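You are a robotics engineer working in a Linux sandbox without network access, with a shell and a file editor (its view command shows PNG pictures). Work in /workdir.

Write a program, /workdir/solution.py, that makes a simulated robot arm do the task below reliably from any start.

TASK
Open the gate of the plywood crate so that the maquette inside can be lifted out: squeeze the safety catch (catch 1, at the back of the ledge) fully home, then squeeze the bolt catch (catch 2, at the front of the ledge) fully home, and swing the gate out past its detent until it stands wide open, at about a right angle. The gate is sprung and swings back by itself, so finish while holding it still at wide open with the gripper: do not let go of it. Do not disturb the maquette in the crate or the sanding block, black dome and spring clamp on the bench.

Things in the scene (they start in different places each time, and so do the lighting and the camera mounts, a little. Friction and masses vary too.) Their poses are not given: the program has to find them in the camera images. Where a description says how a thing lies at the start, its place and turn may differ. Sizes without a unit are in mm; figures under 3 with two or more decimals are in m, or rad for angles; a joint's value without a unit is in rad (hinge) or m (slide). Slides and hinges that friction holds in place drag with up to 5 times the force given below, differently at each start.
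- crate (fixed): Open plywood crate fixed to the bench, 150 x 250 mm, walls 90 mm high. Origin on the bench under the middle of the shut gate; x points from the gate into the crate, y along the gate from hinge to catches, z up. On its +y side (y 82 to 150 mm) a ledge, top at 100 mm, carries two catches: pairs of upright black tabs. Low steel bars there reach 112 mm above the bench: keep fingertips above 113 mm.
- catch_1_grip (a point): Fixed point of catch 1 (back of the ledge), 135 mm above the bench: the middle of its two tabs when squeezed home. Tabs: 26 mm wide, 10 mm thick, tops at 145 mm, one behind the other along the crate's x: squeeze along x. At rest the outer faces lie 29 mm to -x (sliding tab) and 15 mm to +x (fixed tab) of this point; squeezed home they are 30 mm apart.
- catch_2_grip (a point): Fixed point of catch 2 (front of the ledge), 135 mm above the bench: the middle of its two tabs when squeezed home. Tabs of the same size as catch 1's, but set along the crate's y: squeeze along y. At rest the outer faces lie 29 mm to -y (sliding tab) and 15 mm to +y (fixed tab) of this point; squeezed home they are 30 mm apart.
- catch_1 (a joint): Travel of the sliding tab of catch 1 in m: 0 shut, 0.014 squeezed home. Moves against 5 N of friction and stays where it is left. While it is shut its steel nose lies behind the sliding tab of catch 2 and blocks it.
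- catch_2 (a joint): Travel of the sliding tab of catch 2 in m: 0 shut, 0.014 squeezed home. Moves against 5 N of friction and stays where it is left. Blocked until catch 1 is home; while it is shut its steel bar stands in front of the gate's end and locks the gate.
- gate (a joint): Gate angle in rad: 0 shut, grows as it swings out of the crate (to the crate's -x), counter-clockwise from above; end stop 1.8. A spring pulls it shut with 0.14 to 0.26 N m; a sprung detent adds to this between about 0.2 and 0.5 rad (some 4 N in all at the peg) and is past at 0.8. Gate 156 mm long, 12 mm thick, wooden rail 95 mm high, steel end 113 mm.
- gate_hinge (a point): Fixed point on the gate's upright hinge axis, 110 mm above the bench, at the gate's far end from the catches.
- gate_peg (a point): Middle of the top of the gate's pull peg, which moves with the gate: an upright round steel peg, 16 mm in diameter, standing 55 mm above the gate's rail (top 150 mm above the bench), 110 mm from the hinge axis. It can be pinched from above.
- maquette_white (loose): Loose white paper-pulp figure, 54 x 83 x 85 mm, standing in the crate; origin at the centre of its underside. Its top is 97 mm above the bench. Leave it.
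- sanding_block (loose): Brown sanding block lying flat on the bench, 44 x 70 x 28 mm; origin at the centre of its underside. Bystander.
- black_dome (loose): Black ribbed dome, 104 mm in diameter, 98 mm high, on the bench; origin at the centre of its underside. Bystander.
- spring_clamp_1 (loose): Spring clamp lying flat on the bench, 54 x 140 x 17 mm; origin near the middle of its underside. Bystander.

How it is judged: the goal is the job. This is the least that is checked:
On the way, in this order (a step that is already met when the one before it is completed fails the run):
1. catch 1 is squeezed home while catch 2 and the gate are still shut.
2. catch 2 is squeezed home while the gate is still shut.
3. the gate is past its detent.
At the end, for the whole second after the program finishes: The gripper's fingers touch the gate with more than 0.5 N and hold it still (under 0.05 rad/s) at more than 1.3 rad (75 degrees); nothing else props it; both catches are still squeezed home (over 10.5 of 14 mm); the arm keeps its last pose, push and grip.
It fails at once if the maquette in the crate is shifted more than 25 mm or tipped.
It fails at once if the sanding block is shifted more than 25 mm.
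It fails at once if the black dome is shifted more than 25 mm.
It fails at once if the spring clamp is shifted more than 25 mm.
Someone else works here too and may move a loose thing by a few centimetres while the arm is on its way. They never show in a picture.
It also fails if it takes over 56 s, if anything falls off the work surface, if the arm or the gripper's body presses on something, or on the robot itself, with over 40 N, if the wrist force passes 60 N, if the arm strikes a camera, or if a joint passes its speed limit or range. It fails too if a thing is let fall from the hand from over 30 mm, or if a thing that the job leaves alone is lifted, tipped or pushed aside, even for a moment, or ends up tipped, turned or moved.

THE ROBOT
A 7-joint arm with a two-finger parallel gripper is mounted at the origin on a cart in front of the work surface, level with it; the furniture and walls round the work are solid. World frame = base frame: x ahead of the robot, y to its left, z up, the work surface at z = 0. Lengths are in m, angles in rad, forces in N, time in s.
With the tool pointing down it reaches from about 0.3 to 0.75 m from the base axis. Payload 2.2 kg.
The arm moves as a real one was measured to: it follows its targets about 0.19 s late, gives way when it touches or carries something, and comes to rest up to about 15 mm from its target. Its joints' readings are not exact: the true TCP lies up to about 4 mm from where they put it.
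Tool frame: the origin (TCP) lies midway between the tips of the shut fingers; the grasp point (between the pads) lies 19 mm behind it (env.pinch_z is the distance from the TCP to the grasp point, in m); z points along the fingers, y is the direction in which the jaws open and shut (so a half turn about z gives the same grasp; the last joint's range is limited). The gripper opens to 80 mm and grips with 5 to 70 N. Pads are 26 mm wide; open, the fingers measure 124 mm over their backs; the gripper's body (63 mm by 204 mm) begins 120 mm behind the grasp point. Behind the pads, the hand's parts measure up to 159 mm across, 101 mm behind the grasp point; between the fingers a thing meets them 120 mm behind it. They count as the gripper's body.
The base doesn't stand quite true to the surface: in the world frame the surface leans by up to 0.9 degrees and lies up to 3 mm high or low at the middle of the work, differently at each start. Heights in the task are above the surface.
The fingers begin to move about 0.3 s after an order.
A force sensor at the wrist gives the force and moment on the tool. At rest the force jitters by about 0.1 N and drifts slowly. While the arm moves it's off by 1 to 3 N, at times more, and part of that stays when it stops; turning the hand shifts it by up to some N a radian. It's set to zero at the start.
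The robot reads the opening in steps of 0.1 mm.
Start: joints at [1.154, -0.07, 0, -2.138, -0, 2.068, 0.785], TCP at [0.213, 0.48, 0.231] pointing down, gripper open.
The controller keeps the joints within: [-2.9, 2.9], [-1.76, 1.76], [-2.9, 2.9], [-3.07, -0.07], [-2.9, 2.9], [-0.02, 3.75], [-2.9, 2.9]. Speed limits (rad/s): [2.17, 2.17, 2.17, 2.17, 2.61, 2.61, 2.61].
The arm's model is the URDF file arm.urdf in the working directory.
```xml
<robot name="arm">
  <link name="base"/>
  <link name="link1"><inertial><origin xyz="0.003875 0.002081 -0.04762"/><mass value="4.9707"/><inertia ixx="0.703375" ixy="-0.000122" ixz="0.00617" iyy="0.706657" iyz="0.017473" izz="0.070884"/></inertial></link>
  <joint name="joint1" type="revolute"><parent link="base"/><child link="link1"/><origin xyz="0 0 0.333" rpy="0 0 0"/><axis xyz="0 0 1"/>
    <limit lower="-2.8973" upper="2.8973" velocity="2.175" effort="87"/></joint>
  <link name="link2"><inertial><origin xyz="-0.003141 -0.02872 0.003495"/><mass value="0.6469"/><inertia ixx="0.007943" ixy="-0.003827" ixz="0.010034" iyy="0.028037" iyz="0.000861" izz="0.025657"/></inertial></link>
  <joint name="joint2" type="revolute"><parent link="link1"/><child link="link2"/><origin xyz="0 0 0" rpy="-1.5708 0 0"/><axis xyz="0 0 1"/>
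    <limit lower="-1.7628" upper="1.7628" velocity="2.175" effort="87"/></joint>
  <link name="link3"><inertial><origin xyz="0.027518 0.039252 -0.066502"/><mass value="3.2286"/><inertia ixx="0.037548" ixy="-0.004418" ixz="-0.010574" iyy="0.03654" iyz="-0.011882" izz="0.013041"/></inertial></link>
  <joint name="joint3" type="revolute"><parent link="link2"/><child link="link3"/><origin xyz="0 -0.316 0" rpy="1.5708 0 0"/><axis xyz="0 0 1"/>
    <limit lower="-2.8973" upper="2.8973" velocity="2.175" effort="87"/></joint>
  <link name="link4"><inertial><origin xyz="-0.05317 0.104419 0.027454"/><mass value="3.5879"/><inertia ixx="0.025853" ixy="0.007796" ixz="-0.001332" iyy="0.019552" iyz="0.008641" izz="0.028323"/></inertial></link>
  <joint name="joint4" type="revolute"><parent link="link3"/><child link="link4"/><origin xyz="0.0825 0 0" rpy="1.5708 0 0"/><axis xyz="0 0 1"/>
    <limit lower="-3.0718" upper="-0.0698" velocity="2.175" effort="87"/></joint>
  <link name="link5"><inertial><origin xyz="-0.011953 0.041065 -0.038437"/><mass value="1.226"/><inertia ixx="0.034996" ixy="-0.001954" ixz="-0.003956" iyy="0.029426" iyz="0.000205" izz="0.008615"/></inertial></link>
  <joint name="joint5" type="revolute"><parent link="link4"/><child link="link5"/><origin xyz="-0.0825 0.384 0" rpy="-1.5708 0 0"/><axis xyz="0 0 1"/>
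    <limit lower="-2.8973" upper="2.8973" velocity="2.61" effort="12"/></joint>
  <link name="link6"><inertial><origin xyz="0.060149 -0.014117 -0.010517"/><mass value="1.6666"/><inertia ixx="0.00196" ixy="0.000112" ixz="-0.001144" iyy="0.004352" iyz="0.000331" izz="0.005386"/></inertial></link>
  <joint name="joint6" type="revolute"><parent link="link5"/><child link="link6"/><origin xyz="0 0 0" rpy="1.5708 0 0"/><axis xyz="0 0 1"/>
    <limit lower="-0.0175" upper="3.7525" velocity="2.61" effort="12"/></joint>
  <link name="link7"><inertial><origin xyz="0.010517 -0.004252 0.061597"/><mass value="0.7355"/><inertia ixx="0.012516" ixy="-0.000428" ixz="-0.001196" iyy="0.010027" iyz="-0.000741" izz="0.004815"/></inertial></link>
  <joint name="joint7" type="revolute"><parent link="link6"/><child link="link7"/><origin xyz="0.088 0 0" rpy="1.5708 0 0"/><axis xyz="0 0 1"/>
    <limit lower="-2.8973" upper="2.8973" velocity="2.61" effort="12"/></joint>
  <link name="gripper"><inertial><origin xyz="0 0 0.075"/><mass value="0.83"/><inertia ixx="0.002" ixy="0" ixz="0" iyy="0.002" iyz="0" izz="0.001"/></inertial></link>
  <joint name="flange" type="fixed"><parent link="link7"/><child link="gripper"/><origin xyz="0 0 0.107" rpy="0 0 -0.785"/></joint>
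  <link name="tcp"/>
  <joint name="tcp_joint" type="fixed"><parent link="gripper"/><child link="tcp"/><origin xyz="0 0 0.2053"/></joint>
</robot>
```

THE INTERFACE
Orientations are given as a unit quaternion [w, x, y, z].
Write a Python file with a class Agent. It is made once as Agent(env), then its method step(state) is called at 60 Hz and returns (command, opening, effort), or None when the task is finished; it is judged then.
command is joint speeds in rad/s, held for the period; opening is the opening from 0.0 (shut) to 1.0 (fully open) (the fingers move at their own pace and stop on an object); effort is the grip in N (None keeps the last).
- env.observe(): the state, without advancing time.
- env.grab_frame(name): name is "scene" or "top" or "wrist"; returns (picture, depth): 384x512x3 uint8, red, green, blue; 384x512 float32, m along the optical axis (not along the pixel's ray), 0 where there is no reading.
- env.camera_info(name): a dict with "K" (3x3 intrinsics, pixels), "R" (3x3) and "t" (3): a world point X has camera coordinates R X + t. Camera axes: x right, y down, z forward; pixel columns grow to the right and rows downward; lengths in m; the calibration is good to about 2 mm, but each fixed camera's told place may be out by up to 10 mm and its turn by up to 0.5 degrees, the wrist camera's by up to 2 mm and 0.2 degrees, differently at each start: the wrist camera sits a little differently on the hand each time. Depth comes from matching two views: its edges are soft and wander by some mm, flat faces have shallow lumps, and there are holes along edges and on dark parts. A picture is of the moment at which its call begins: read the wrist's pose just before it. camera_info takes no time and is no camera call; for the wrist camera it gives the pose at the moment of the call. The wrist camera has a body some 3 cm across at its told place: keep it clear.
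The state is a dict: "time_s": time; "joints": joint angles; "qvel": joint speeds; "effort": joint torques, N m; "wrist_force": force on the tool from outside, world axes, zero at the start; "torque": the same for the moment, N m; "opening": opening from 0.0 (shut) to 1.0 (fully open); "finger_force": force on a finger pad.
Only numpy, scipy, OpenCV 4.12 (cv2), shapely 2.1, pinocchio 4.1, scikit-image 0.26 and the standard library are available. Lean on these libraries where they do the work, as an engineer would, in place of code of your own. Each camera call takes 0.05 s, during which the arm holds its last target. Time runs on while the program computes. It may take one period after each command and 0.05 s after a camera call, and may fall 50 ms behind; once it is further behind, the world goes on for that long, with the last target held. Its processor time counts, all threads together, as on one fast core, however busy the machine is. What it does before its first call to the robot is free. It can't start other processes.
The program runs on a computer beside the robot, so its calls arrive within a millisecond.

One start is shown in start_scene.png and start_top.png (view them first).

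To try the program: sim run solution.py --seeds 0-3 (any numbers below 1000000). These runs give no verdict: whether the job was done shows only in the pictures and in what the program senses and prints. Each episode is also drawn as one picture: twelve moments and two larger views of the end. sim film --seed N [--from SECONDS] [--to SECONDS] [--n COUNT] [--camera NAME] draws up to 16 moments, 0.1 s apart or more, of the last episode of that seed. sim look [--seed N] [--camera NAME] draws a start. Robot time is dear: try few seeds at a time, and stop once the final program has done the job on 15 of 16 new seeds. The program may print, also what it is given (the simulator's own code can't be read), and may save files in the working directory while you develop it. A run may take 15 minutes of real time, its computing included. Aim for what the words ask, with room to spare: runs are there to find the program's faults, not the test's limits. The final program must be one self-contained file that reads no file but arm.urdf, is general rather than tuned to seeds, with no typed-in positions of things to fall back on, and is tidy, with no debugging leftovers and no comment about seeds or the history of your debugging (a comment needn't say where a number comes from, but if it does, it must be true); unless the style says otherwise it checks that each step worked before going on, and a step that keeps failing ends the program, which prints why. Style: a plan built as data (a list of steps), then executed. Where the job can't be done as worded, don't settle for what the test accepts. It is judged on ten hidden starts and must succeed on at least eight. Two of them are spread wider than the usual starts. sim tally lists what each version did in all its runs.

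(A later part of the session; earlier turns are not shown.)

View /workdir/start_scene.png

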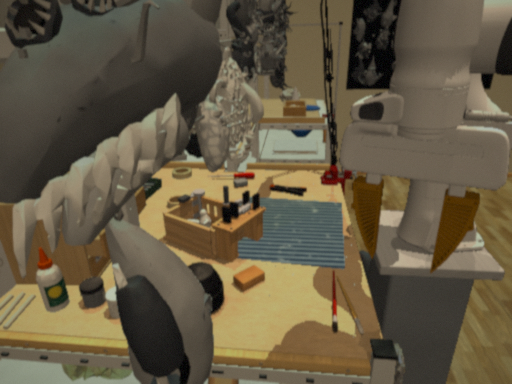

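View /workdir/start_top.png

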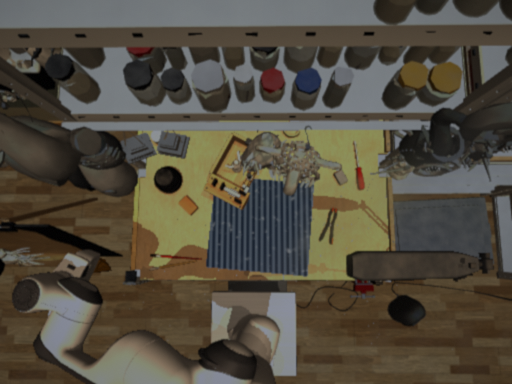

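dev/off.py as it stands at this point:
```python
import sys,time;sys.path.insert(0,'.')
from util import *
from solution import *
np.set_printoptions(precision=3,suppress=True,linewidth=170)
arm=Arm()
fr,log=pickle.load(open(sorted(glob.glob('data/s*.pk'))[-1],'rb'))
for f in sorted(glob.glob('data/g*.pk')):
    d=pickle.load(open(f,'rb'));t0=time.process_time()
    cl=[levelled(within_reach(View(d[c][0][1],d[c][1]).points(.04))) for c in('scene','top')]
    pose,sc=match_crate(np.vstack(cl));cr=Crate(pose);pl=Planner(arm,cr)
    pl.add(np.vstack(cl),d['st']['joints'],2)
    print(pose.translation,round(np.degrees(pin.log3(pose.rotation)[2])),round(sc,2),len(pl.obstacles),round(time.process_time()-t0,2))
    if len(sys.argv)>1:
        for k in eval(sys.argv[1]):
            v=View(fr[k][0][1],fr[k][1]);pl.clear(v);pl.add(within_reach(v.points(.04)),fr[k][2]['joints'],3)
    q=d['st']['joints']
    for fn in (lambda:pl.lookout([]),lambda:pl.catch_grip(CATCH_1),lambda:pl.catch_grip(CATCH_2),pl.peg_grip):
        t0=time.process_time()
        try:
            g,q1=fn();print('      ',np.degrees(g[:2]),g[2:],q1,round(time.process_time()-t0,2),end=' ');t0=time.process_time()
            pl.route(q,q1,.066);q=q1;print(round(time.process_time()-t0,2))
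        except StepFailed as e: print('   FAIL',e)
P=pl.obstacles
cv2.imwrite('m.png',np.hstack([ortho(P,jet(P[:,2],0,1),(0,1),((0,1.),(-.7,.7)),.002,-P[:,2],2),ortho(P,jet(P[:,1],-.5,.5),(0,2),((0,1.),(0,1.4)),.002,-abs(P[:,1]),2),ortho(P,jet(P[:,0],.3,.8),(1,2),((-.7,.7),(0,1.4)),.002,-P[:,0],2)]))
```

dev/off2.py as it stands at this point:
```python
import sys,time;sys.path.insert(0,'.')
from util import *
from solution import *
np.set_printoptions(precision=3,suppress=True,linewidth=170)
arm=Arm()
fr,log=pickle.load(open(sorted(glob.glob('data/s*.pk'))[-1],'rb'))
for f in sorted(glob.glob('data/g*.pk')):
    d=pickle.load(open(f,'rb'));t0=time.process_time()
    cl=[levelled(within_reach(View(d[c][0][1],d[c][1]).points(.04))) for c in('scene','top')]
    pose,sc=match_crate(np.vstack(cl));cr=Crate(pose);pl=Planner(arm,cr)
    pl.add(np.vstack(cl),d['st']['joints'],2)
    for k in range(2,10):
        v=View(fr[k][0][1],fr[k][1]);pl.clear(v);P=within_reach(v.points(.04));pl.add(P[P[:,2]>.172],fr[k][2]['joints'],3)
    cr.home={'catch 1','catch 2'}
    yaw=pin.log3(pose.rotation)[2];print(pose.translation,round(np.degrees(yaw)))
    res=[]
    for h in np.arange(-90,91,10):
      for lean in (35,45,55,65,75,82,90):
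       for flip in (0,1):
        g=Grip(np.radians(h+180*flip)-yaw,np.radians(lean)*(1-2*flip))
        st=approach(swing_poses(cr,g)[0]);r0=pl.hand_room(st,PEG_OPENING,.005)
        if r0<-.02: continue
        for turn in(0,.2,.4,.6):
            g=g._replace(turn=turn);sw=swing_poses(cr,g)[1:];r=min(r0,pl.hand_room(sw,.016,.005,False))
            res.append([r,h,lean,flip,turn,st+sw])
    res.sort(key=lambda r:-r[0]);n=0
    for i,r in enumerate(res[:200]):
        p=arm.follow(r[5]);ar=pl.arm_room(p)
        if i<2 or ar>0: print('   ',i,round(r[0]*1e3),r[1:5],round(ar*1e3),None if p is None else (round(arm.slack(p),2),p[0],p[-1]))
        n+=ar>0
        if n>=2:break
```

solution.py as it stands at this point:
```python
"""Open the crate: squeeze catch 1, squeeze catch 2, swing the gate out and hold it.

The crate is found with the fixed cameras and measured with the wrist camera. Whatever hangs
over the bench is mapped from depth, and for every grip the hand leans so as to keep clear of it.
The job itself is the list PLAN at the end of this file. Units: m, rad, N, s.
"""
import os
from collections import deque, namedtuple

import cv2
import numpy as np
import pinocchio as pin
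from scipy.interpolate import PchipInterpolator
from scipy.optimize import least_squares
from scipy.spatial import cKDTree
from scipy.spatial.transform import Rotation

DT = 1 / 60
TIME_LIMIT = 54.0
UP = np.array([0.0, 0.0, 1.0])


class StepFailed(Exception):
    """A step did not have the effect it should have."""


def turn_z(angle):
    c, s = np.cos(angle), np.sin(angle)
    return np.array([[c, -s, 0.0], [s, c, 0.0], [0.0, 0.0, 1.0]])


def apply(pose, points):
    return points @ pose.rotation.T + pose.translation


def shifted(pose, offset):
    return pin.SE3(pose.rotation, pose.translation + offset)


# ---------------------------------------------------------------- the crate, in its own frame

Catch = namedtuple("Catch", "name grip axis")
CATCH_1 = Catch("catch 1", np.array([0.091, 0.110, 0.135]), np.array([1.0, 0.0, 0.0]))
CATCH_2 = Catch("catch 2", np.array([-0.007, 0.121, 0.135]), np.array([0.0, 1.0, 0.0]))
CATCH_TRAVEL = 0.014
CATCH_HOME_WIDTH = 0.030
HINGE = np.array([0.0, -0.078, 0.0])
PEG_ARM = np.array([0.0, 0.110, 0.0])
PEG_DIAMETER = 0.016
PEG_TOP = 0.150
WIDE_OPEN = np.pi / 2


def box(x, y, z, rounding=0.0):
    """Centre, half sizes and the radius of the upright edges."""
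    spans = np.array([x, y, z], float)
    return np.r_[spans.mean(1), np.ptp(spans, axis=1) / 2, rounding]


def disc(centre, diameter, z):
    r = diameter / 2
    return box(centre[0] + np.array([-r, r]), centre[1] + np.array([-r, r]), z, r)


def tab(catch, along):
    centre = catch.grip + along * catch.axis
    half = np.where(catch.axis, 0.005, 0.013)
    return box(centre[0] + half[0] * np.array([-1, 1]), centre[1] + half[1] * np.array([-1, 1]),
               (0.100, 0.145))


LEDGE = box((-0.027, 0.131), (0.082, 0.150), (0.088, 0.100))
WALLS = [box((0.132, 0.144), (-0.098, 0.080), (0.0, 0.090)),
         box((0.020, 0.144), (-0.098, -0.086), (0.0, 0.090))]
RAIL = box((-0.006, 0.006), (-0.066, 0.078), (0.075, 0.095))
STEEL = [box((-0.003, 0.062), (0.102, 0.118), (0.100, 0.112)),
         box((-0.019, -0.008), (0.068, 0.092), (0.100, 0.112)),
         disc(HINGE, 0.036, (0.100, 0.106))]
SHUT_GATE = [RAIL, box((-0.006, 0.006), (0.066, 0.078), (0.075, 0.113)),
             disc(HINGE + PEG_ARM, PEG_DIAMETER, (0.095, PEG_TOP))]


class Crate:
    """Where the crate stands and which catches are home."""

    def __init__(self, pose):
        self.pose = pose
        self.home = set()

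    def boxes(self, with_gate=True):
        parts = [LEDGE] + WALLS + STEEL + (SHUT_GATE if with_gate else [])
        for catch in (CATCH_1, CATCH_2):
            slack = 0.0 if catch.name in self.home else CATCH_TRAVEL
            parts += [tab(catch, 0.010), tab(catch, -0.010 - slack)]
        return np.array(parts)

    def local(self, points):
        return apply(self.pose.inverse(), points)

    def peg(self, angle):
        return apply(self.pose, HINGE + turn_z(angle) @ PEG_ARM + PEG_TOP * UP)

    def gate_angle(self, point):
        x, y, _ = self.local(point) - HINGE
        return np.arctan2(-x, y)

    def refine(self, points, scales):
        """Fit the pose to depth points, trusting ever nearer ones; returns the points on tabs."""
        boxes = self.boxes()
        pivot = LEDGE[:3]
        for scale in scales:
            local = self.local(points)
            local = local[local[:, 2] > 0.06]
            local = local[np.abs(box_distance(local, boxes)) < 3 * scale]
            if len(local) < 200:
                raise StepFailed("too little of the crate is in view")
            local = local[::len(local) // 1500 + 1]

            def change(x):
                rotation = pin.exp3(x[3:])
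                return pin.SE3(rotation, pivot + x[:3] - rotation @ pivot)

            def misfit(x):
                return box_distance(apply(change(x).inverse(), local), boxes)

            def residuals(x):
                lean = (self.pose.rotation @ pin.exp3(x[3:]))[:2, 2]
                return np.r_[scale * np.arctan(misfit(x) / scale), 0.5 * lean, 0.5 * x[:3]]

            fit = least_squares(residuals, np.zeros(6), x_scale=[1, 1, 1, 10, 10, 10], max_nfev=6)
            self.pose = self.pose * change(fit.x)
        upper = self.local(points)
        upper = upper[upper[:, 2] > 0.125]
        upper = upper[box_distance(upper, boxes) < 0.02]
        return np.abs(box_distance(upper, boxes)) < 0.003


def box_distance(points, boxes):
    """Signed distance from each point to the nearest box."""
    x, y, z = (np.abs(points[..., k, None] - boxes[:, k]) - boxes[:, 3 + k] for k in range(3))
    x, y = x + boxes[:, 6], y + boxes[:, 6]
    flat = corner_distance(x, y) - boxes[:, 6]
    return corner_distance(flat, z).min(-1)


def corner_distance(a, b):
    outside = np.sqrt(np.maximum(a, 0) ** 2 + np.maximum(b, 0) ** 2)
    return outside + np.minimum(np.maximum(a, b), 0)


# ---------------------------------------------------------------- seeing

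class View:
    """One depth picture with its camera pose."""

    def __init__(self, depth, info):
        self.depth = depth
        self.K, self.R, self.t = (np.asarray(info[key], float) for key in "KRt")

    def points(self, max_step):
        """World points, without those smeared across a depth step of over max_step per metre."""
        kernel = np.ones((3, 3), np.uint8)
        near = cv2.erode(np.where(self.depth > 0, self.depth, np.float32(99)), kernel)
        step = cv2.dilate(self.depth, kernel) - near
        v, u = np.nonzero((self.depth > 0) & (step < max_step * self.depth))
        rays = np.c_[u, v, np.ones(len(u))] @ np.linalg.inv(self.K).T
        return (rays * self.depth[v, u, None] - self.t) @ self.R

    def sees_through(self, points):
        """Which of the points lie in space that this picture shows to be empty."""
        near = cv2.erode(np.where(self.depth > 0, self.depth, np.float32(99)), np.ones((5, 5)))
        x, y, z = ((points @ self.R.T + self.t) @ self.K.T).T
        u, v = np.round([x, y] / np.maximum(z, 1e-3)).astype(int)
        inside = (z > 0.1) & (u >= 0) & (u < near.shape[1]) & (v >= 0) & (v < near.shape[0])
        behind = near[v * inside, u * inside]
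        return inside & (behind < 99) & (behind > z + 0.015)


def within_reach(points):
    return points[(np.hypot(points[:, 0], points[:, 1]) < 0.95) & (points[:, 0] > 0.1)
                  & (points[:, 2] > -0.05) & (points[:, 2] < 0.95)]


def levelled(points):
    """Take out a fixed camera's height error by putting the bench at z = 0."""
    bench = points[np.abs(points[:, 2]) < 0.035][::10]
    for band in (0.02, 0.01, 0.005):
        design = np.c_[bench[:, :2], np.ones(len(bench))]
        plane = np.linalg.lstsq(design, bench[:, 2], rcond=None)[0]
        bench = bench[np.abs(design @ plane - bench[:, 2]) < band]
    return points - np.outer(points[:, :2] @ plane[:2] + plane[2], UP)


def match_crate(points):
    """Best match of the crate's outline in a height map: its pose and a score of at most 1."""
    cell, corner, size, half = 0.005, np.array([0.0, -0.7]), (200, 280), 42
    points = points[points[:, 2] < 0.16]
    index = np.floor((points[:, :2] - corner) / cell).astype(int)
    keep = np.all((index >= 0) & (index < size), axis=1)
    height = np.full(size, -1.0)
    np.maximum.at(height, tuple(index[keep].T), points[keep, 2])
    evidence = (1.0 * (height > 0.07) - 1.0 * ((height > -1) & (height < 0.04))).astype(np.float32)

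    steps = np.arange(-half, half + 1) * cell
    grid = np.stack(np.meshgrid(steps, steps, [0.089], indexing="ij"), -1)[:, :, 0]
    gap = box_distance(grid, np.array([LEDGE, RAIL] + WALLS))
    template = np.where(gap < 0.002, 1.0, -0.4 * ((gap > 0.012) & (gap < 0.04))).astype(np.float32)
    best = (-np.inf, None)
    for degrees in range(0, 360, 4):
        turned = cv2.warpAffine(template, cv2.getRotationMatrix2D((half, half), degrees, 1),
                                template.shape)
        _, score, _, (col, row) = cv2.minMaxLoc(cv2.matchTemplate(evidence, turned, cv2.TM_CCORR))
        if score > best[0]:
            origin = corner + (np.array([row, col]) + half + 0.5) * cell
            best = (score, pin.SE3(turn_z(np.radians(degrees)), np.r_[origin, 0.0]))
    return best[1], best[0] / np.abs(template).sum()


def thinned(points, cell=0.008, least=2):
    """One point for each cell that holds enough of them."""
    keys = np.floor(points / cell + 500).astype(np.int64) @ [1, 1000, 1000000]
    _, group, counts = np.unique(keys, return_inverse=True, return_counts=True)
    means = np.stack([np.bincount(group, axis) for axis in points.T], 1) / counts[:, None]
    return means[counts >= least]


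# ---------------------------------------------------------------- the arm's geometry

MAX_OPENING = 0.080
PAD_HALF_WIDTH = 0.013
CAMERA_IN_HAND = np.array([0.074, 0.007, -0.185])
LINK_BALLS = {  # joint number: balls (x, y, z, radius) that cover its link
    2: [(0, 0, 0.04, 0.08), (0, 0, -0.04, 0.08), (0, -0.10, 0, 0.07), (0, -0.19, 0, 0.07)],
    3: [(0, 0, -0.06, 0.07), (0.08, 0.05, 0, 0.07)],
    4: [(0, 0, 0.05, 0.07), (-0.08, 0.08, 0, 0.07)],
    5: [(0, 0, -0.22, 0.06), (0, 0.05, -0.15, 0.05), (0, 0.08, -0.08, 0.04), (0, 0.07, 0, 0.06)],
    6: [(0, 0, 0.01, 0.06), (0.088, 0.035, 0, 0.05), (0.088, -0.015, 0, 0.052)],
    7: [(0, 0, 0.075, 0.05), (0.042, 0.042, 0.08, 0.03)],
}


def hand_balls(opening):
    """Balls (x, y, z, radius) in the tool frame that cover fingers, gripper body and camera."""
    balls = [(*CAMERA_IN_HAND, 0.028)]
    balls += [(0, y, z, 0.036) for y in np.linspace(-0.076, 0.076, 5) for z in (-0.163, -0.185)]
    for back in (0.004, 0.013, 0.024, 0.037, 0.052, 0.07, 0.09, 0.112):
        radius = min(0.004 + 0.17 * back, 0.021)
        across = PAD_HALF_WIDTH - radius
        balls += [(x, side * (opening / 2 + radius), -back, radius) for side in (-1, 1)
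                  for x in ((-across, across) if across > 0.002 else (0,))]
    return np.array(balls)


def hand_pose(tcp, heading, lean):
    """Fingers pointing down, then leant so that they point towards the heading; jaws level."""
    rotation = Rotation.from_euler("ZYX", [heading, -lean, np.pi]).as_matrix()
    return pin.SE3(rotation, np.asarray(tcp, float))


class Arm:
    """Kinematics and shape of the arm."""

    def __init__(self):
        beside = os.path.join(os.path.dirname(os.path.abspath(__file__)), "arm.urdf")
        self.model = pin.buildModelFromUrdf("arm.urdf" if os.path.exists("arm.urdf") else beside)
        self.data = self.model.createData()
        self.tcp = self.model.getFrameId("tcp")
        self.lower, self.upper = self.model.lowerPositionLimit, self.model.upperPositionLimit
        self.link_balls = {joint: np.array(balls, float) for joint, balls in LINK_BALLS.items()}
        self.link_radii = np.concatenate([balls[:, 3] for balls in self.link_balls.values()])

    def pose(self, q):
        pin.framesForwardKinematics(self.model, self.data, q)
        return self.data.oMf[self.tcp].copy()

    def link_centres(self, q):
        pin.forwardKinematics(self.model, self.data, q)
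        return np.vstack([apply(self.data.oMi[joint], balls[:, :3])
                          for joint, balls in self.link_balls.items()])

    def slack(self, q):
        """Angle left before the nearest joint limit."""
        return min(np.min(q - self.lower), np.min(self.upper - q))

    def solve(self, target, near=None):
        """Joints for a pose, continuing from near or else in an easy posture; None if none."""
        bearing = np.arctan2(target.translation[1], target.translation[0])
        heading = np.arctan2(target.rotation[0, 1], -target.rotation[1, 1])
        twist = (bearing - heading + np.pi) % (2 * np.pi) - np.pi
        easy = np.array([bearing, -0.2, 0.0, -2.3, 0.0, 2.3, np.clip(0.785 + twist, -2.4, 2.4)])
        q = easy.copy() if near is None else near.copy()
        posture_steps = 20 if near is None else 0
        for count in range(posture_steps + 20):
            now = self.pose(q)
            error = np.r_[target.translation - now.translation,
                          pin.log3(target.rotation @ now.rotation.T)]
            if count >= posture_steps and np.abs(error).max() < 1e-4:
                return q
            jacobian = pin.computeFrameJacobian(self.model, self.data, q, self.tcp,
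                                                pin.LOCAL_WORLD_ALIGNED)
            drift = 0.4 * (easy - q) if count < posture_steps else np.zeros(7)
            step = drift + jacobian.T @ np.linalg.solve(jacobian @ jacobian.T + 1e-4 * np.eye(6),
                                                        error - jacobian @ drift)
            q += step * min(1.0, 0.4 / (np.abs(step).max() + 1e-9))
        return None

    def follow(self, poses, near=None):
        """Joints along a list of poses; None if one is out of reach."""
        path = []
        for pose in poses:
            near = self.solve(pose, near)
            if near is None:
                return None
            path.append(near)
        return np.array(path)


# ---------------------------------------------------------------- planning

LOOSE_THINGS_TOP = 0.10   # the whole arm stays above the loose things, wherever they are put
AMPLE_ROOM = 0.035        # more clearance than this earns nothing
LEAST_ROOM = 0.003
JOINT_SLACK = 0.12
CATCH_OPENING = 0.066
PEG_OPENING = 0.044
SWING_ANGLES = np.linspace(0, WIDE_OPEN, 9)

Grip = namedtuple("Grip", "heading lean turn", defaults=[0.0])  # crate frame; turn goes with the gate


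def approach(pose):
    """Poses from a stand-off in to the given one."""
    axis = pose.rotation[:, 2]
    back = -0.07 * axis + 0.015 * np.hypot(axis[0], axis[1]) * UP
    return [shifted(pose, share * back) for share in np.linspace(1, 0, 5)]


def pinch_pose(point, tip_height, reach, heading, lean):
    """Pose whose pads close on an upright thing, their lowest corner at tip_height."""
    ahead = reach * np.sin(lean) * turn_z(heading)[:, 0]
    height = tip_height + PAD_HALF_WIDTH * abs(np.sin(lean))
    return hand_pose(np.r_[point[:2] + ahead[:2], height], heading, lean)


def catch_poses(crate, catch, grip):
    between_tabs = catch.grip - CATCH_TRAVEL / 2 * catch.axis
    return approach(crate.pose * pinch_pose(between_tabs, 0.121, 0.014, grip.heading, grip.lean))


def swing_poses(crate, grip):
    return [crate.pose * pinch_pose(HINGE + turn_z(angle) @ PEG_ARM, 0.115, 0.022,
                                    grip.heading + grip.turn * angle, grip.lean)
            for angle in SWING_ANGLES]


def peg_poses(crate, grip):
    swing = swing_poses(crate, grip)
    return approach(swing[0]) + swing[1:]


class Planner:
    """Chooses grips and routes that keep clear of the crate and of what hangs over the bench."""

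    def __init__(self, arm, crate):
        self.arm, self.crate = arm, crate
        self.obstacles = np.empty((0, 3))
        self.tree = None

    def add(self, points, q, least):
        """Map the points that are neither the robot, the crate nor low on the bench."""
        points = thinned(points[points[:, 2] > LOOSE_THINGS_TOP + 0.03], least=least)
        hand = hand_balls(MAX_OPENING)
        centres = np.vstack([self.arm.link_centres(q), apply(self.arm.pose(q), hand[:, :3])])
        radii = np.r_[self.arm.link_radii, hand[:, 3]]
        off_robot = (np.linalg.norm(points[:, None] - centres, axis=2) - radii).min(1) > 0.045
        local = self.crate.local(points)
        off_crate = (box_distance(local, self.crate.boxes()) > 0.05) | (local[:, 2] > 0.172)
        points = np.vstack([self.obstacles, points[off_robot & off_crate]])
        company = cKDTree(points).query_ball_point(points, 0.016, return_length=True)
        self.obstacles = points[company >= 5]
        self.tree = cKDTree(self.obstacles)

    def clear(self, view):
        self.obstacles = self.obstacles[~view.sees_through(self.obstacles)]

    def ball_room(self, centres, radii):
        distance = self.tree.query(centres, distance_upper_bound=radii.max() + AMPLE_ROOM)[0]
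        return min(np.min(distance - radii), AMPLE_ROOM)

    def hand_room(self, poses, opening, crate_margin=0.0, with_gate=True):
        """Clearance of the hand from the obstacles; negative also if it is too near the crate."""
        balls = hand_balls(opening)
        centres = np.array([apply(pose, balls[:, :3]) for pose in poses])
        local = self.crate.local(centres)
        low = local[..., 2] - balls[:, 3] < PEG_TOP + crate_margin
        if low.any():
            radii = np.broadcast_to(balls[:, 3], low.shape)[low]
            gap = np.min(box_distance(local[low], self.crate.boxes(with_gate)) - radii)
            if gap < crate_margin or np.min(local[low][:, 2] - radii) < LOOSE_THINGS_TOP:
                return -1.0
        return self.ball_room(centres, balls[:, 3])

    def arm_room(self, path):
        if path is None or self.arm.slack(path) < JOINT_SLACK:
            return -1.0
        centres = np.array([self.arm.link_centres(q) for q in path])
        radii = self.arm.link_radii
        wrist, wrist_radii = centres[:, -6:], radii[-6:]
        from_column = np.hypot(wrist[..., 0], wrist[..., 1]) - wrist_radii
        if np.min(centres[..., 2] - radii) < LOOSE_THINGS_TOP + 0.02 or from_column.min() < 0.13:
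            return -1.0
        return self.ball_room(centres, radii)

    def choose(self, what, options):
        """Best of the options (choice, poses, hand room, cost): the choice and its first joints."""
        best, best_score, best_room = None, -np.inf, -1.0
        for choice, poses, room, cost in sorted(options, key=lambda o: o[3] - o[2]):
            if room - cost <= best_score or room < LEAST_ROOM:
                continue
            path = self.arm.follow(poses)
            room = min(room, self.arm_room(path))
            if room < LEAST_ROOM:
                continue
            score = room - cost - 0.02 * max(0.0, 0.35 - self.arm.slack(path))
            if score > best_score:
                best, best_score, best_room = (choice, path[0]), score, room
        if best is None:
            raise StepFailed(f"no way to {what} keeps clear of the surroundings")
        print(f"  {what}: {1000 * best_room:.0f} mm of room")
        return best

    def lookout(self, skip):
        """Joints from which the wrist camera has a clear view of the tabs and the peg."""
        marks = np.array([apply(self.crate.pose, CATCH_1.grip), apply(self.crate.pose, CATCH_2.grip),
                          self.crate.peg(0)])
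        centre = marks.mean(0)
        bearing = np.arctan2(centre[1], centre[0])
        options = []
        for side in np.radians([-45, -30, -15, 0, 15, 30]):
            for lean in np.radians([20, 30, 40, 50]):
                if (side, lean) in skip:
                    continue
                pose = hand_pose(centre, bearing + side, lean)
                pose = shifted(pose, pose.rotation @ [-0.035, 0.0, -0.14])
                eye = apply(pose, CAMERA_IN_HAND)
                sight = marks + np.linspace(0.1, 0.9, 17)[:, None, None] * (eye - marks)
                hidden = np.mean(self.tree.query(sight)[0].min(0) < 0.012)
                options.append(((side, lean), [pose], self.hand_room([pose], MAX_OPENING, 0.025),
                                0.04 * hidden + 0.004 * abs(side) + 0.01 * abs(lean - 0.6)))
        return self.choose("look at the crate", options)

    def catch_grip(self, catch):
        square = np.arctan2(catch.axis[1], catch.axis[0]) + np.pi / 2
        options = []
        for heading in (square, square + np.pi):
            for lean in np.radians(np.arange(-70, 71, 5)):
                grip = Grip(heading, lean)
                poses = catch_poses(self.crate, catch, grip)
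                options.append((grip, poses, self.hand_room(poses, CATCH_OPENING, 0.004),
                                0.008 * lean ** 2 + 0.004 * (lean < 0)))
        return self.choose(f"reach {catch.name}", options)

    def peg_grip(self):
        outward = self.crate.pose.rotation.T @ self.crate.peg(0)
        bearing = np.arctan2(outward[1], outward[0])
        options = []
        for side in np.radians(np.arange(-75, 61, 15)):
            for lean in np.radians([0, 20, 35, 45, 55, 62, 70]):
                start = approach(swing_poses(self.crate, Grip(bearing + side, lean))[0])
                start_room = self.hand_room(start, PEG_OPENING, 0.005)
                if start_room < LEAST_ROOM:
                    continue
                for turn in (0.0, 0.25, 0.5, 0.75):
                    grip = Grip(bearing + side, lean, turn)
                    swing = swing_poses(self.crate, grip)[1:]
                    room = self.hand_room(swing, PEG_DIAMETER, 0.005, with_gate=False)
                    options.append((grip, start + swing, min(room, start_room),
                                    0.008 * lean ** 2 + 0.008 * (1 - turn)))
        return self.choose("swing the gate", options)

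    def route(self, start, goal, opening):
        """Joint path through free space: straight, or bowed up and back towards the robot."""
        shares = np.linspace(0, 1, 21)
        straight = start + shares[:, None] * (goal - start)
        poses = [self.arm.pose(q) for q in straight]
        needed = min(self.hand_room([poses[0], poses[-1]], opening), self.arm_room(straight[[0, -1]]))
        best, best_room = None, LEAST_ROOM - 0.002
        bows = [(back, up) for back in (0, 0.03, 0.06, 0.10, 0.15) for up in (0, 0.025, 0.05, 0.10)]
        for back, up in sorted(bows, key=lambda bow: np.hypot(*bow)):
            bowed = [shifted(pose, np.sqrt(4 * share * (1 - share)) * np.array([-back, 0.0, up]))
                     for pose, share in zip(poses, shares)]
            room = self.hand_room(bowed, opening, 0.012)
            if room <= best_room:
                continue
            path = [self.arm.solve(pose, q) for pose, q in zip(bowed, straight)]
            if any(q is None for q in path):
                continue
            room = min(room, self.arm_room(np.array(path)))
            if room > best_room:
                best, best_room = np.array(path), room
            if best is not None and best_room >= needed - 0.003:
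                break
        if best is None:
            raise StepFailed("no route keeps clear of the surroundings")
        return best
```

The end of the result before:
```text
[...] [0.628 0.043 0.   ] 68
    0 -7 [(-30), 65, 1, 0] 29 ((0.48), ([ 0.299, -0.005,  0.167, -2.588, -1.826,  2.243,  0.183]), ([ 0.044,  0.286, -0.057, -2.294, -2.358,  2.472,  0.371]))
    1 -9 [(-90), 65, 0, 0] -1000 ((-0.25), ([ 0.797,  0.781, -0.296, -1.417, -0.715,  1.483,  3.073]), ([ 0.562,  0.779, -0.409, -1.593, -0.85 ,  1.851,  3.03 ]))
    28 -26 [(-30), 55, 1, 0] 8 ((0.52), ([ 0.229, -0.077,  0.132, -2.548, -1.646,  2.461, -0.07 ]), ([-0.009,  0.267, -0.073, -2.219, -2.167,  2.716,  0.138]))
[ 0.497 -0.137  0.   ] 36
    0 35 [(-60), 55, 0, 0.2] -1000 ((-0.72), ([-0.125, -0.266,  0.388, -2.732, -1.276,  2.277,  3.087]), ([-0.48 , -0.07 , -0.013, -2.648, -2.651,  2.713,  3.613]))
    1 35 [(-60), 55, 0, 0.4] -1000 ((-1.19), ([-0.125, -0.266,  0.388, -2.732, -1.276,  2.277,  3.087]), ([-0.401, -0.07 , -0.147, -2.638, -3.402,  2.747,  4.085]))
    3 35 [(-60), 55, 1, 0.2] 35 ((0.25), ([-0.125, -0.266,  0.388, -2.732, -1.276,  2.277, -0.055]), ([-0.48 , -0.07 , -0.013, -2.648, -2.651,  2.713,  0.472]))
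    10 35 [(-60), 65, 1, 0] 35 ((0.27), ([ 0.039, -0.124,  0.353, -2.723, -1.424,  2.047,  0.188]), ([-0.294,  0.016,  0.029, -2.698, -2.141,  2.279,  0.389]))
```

```bash
cd /workdir; python - <<'E'
s=open('solution.py').read()
def rep(a,b):
    global s
    assert s.count(a)==1,a
    s=s.replace(a,b)
rep('''LOOSE_THINGS_TOP = 0.10   # the whole arm stays above the loose things, wherever they are put
''','''FLOOR = 0.055             # the arm stays above this, and so above the flat things on the bench
LOOSE_TOP = 0.115         # things lower than this may be loose ...
LOOSE_SHIFT = 0.04        # ... and may be moved by about this much
''')
rep("points[:, 2] > LOOSE_THINGS_TOP + 0.03]","points[:, 2] > FLOOR - 0.01]")
rep('''        off_crate = (box_distance(local, self.crate.boxes()) > 0.05) | (local[:, 2] > 0.172)
''','''        off_crate = (box_distance(local, BULK[None]) > 0.06) | (local[:, 2] > 0.172)
        off_crate &= (box_distance(local * [1, 1, 0], BULK[None]) > 0.06) | (local[:, 2] > 0.172)
''')
rep('''        off_crate = (box_distance(local, BULK[None]) > 0.06) | (local[:, 2] > 0.172)
        off_crate &= (''','''        off_crate = (''')
rep('''        self.tree = cKDTree(self.obstacles)
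''','''        loose = self.obstacles[self.obstacles[:, 2] < LOOSE_TOP][::3]
        moved = [loose + LOOSE_SHIFT * turn_z(angle)[:, 0] for angle in np.arange(6) * np.pi / 3]
        self.tree = cKDTree(np.vstack([self.obstacles] + moved))
''')
rep('''class Crate:''','''class Crate:''')
rep('''             disc(HINGE + PEG_ARM, PEG_DIAMETER, (0.095, PEG_TOP))]
''','''             disc(HINGE + PEG_ARM, PEG_DIAMETER, (0.095, PEG_TOP))]
BULK = box((-0.027, 0.144), (-0.098, 0.150), (0.0, 0.097))  # the whole crate with the maquette
''')
a=s.index("    def hand_room(");b=s.index("    def choose(")
s=s[:a]+'''    def crate_gap(self, centres, radii, with_gate):
        local = self.crate.local(centres)
        radii = np.broadcast_to(radii, local.shape[:-1])
        near = box_distance(local, BULK[None]) - radii < 0.09
        boxes = np.vstack([self.crate.boxes(with_gate), BULK])
        return np.min(box_distance(local[near], boxes) - radii[near], initial=1.0)

    def hand_room(self, poses, opening, crate_margin=0.0, with_gate=True):
        """Clearance of the hand from the obstacles; -1 if it is too near the crate or the bench."""
        balls = hand_balls(opening)
        centres, radii = np.array([apply(pose, balls[:, :3]) for pose in poses]), balls[:, 3]
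        if (np.min(centres[..., 2] - radii) < FLOOR
                or self.crate_gap(centres, radii, with_gate) < crate_margin):
            return -1.0
        return self.ball_room(centres, radii)

    def arm_room(self, path):
        """Clearance of the links; -1 if they are too near the bench, the base or a joint limit."""
        if path is None or self.arm.slack(path) < JOINT_SLACK:
            return -1.0
        centres, radii = np.array([self.arm.link_centres(q) for q in path]), self.arm.link_radii
        from_column = np.hypot(centres[..., 0], centres[..., 1]) - radii
        if np.min(centres[..., 2] - radii) < FLOOR or from_column[:, -WRIST_BALLS:].min() < 0.12:
            return -1.0
        return self.ball_room(centres, radii)

'''+s[b:]
rep('''0.08, 0.03)],
}
''','''0.08, 0.03)],
}
WRIST_BALLS = 6  # the last ones above
POSTURE_WEIGHTS = np.array([0.1, 0.1, 0.9, 0.1, 0.05, 0.1, 0.05])
''')
rep("drift = 0.4 * (easy - q)","drift = POSTURE_WEIGHTS * (easy - q)")
rep("easy = np.array([bearing, -0.2, 0.0, -2.3, 0.0, 2.3, np.clip(0.785 + twist, -2.4, 2.4)])",
"""sideways = target.rotation[:, 2] @ turn_z(bearing)[:, 1]
        easy = np.array([bearing - 0.5 * sideways, -0.2, 0.0, -2.3, 1.8 * sideways, 2.2,
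                         np.clip(0.785 + twist - 1.2 * sideways, -2.4, 2.4)])""")
rep("np.arange(-70, 71, 5)","np.arange(-70, 91, 5)")
a=s.index("        for side in np.radians(np.arange(-75");b=s.index('        return self.choose("swing the gate"')
s=s[:a]+'''        for side in np.radians(np.arange(-60, 71, 10)):
            for lean in np.radians([-65, -55, -45, -30, 0, 30, 45, 55, 65, 75, 82, 89]):
                heading = bearing + side + np.pi * (lean < 0)
                start = approach(swing_poses(self.crate, Grip(heading, lean))[0])
                start_room = self.hand_room(start, PEG_OPENING, 0.005)
                if start_room < LEAST_ROOM:
                    continue
                for turn in (0.0, 0.2, 0.4, 0.6):
                    grip = Grip(heading, lean, turn)
                    swing = swing_poses(self.crate, grip)[1:]
                    room = self.hand_room(swing, PEG_DIAMETER, 0.005, with_gate=False)
                    options.append((grip, start + swing, min(room, start_room),
                                    0.003 * lean ** 2 + 0.006 * (lean < 0) + 0.008 * (1 - turn)))
'''+s[b:]
rep("0.008 * lean ** 2 + 0.004 * (lean < 0)","0.005 * lean ** 2 + 0.002 * (lean < 0)")
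rep("0.115, 0.022,","0.110, 0.025,")
open('solution.py','w').write(s)
s=open('dev/off.py').read()
s=s.replace("pl.add(within_reach(v.points(.04)),fr","P=within_reach(v.points(.04));pl.add(P[P[:,2]>.18],fr").replace("pl.clear(v);","pl.obstacles=pl.obstacles[~v.sees_through(pl.obstacles)|(pl.obstacles[:,2]<.12)];")
s=s.replace("pl.peg_grip):","lambda:(cr.home.update(['catch 1','catch 2']),pl.peg_grip())[1]):")
open('dev/off.py','w').write(s)
E
OMP_NUM_THREADS=1 python dev/off.py 'range(2,10)' | paste - - - - - - - - - | sed 's/\t/\n/g' | grep -v look
```

View /workdir/m.png

```text
[ 0.588 -0.067  0.   ] 40 0.63 13194 0.25
       [ 0. 20.] () [ 0.032 -0.535 -0.    -2.638 -0.     2.453  0.785] 0.02 0.0
  reach catch 1: 35 mm of room
       [ 90. -35.] (0.0,) [ 0.398 -0.01  -0.002 -2.289 -0.819  2.294 -0.532] 0.04 0.02
  reach catch 2: 35 mm of room
       [360.  55.] (0.0,) [-0.378 -0.326 -0.01  -2.794  1.487  2.33  -1.494] 0.04 0.02
  swing the gate: 16 mm of room
       [-24.336  65.   ] (0.6,) [-0.312 -0.179  0.012 -2.789  2.302  2.418 -1.926] 0.34 0.01
[ 0.608 -0.067  0.   ] 48 0.63 12968 0.19
       [ 0. 20.] () [ 0.021 -0.506 -0.    -2.616 -0.     2.459  0.785] 0.02 0.0
  reach catch 1: 35 mm of room
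       [270.  35.] (0.0,) [ 0.356 -0.073 -0.003 -2.378 -0.87   2.415  2.509] 0.05 0.0
  reach catch 2: 35 mm of room
       [360.  90.] (0.0,) [-0.778  0.402 -0.007 -2.52   1.521  1.557 -2.137] 0.04 0.02
  swing the gate: 6 mm of room
       [-22.514  75.   ] (0.4,) [-0.503  0.065 -0.014 -2.7    2.057  2.03  -2.013] 0.25 0.0
[ 0.547 -0.007  0.   ] 68 0.73 13104 0.18
       [-45.  30.] () [ 0.562 -0.589  0.005 -2.699 -0.618  2.193  2.378] 0.03 0.0
  reach catch 1: 35 mm of room
       [90.  0.] (0.0,) [ 0.23  -0.131 -0.    -2.316 -0.     2.185 -1.743] 0.03 0.0
  reach catch 2: 35 mm of room
       [360.  55.] (0.0,) [-0.576 -0.147 -0.02  -2.59   1.009  1.907 -1.626] 0.04 0.02
   FAIL no way to swing the gate keeps clear of the surroundings
[ 0.578 -0.002  0.   ] 64 0.75 13327 0.19
       [ 0. 20.] () [ 0.119 -0.675 -0.    -2.737 -0.     2.411  0.785] 0.03 0.0
  reach catch 1: 35 mm of room
       [270.  15.] (0.0,) [ 0.325 -0.188 -0.002 -2.43  -0.276  2.412  1.753] 0.04 0.0
  reach catch 2: 35 mm of room
       [360.  90.] (0.0,) [-0.765  0.463 -0.003 -2.393  1.269  1.482 -2.085] 0.06 0.03
   FAIL no way to swing the gate keeps clear of the surroundings
[0.532 0.058 0.   ] 56 0.8 12859 0.18
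       [ 0. 20.] () [ 0.266 -0.761 -0.    -2.79  -0.     2.378  0.785] 0.03 0.0
  reach catch 1: 35 mm of room
       [270.   5.] (0.0,) [ 0.411 -0.081 -0.    -2.266 -0.093  2.23   1.845] 0.03 0.0
  reach catch 2: 35 mm of room
       [360.   0.] (0.0,) [ 0.26  -0.253 -0.    -2.444 -0.     2.192  0.068] 0.03 0.0
  swing the gate: 35 mm of room
       [ 72.475 -45.   ] (0.2,) [ 0.564 -0.11   0.005 -2.49  -1.016  2.168 -0.193] 0.4 0.0
[ 0.593 -0.057  0.   ] 52 0.66 13524 0.19
       [ 0. 20.] () [ 0.034 -0.577 -0.    -2.67  -0.     2.442  0.785] 0.02 0.0
  reach catch 1: 35 mm of room
       [270.  30.] (0.0,) [ 0.334 -0.149 -0.003 -2.446 -0.732  2.463  2.322] 0.04 0.0
  reach catch 2: 35 mm of room
       [360.  85.] (0.0,) [-0.779  0.308 -0.013 -2.536  1.424  1.613 -2.062] 0.04 0.02
  swing the gate: 4 mm of room
       [-35.812  55.   ] (0.2,) [-0.208 -0.222  0.032 -2.7    2.126  2.695 -1.658] 0.33 0.01
[ 0.608 -0.077  0.   ] 44 0.6 13441 0.19
       [-30.  30.] () [ 0.26  -0.481 -0.003 -2.663 -0.608  2.482  1.988] 0.02 0.0
  reach catch 1: 35 mm of room
       [ 90. -40.] (0.0,) [ 0.392 -0.022 -0.002 -2.341 -0.981  2.339 -0.46 ] 0.05 0.01
  reach catch 2: 34 mm of room
       [360.  85.] (0.0,) [-0.738  0.264 -0.016 -2.615  1.597  1.664 -2.094] 0.04 0.02
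   FAIL no way to swing the gate keeps clear of the surroundings
[ 0.547 -0.117  0.   ] 36 0.61 13365 0.22
       [ 0. 20.] () [-0.058 -0.657 -0.    -2.725 -0.     2.417  0.785] 0.02 0.01
  reach catch 1: 35 mm of room
       [ 90. -40.] (0.0,) [ 0.377 -0.096  0.001 -2.417 -0.943  2.264 -0.386] 0.04 0.01
  reach catch 2: 35 mm of room
       [360.  45.] (0.0,) [-0.405 -0.472 -0.005 -2.839  1.196  2.431 -1.184] 0.04 0.02
  swing the gate: 26 mm of room
       [-15.831  65.   ] (0.6,) [-0.553 -0.19  -0.007 -2.815  1.935  2.268 -1.823] 0.4 0.01
[ 0.613 -0.057  0.   ] 48 0.66 13783 0.19
       [-30.  30.] () [ 0.29  -0.482 -0.003 -2.664 -0.608  2.482  1.988] 0.02 0.0
  reach catch 1: 35 mm of room
       [ 90. -40.] (0.0,) [ 0.413 -0.047 -0.003 -2.374 -1.002  2.374 -0.478] 0.04 0.01
  reach catch 2: 35 mm of room
       [360.  90.] (0.0,) [-0.748  0.397 -0.007 -2.529  1.55   1.563 -2.141] 0.04 0.02
   FAIL no way to swing the gate keeps clear of the surroundings
[ 0.552 -0.102  0.   ] 64 0.69 13464 0.19
       [-45.  30.] () [ 0.364 -0.563  0.005 -2.681 -0.622  2.205  2.373] 0.03 0.0
  reach catch 1: 35 mm of room
       [270.  25.] (0.0,) [ 0.152 -0.435 -0.003 -2.738 -0.499  2.614  1.783] 0.04 0.0
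  reach catch 2: 35 mm of room
       [360.  70.] (0.0,) [-0.874  0.2   -0.012 -2.363  1.028  1.641 -1.837] 0.04 0.02
  swing the gate: 32 mm of room
       [116.412 -55.   ] (0.6,) [-0.256 -0.346  0.076 -2.792  2.546  2.831  1.268] 0.39 0.04
[ 0.547 -0.072  0.   ] 48 0.68 13620 0.2
       [ 0. 20.] () [ 0.014 -0.728 -0.    -2.77  -0.     2.391  0.785] 0.02 0.0
  reach catch 1: 35 mm of room
       [270.  30.] (0.0,) [ 0.351 -0.235 -0.002 -2.527 -0.729  2.416  2.394] 0.04 0.0
  reach catch 2: 35 mm of room
       [360.  45.] (0.0,) [-0.445 -0.424 -0.012 -2.784  1.078  2.266 -1.278] 0.04 0.01
  swing the gate: 35 mm of room
       [-23.571  65.   ] (0.4,) [-0.492 -0.218 -0.009 -2.845  1.922  2.261 -1.823] 0.44 0.01
[ 0.547 -0.077  0.   ] 44 0.67 13621 0.2
       [ 0. 20.] () [ 0.01  -0.706 -0.    -2.756 -0.     2.4    0.785] 0.02 0.0
  reach catch 1: 35 mm of room
       [270.  30.] (0.0,) [ 0.353 -0.184 -0.002 -2.468 -0.719  2.373  2.446] 0.04 0.0
  reach catch 2: 35 mm of room
       [360.  45.] (0.0,) [-0.403 -0.461 -0.01  -2.822  1.128  2.338 -1.232] 0.04 0.01
  swing the gate: 31 mm of room
       [-29.922  55.   ] (0.6,) [-0.269 -0.35   0.043 -2.827  2.1    2.682 -1.638] 0.45 0.01
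[0.613 0.098 0.   ] 48 0.67 13200 0.19
       [-15.  30.] () [ 0.404 -0.499 -0.002 -2.727 -0.418  2.69   1.481] 0.02 0.01
  reach catch 1: 35 mm of room
       [ 90. -45.] (0.0,) [ 0.741  0.204 -0.003 -2.07  -0.958  2.107 -0.297] 0.04 0.01
  reach catch 2: 35 mm of room
       [360.  55.] (0.0,) [ 0.038 -0.284  0.007 -2.752  1.727  2.508 -1.505] 0.03 0.01
  swing the gate: 31 mm of room
       [ 93.419 -55.   ] (0.2,) [ 0.586  0.071  0.001 -2.38  -1.353  2.216 -0.078] 0.32 0.01
[ 0.608 -0.002  0.   ] 48 0.63 13299 0.22
       [ 0. 20.] () [ 0.136 -0.488 -0.    -2.602 -0.     2.463  0.785] 0.02 0.0
  reach catch 1: 35 mm of room
       [270.  30.] (0.0,) [ 0.449  0.005 -0.003 -2.25  -0.698  2.339  2.44 ] 0.04 0.0
  reach catch 2: 34 mm of room
       [360.  80.] (0.0,) [-0.552  0.117 -0.024 -2.711  1.668  1.783 -2.04 ] 0.05 0.02
   FAIL no way to swing the gate keeps clear of the surroundings
[0.628 0.043 0.   ] 68 0.73 13291 0.19
       [ 0. 20.] () [ 0.18  -0.49  -0.    -2.603 -0.     2.463  0.785] 0.02 0.0
  reach catch 1: 35 mm of room
       [270.  20.] (0.0,) [ 0.391 -0.087 -0.003 -2.345 -0.396  2.474  1.844] 0.03 0.0
  reach catch 2: 5 mm of room
       [360. -15.] (0.0,) [ 0.281  0.122  0.    -1.98  -0.219  1.93  -0.026] 0.06 0.01
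   FAIL no way to swing the gate keeps clear of the surroundings
[ 0.497 -0.137  0.   ] 36 0.67 13558 0.19
       [-45.  30.] () [ 0.36  -0.616  0.006 -2.718 -0.614  2.18   2.382] 0.03 0.0
  reach catch 1: 35 mm of room
       [270.  30.] (0.0,) [ 0.27  -0.27  -0.001 -2.551 -0.712  2.343  2.489] 0.04 0.0
  reach catch 2: 35 mm of room
       [360.  25.] (0.0,) [-0.337 -0.584  0.001 -2.817  0.551  2.414 -0.563] 0.04 0.0
  swing the gate: 35 mm of room
       [-9.125 55.   ] (0.6,) [-0.65  -0.312 -0.012 -2.809  1.481  2.306 -1.538] 0.38 0.01
```

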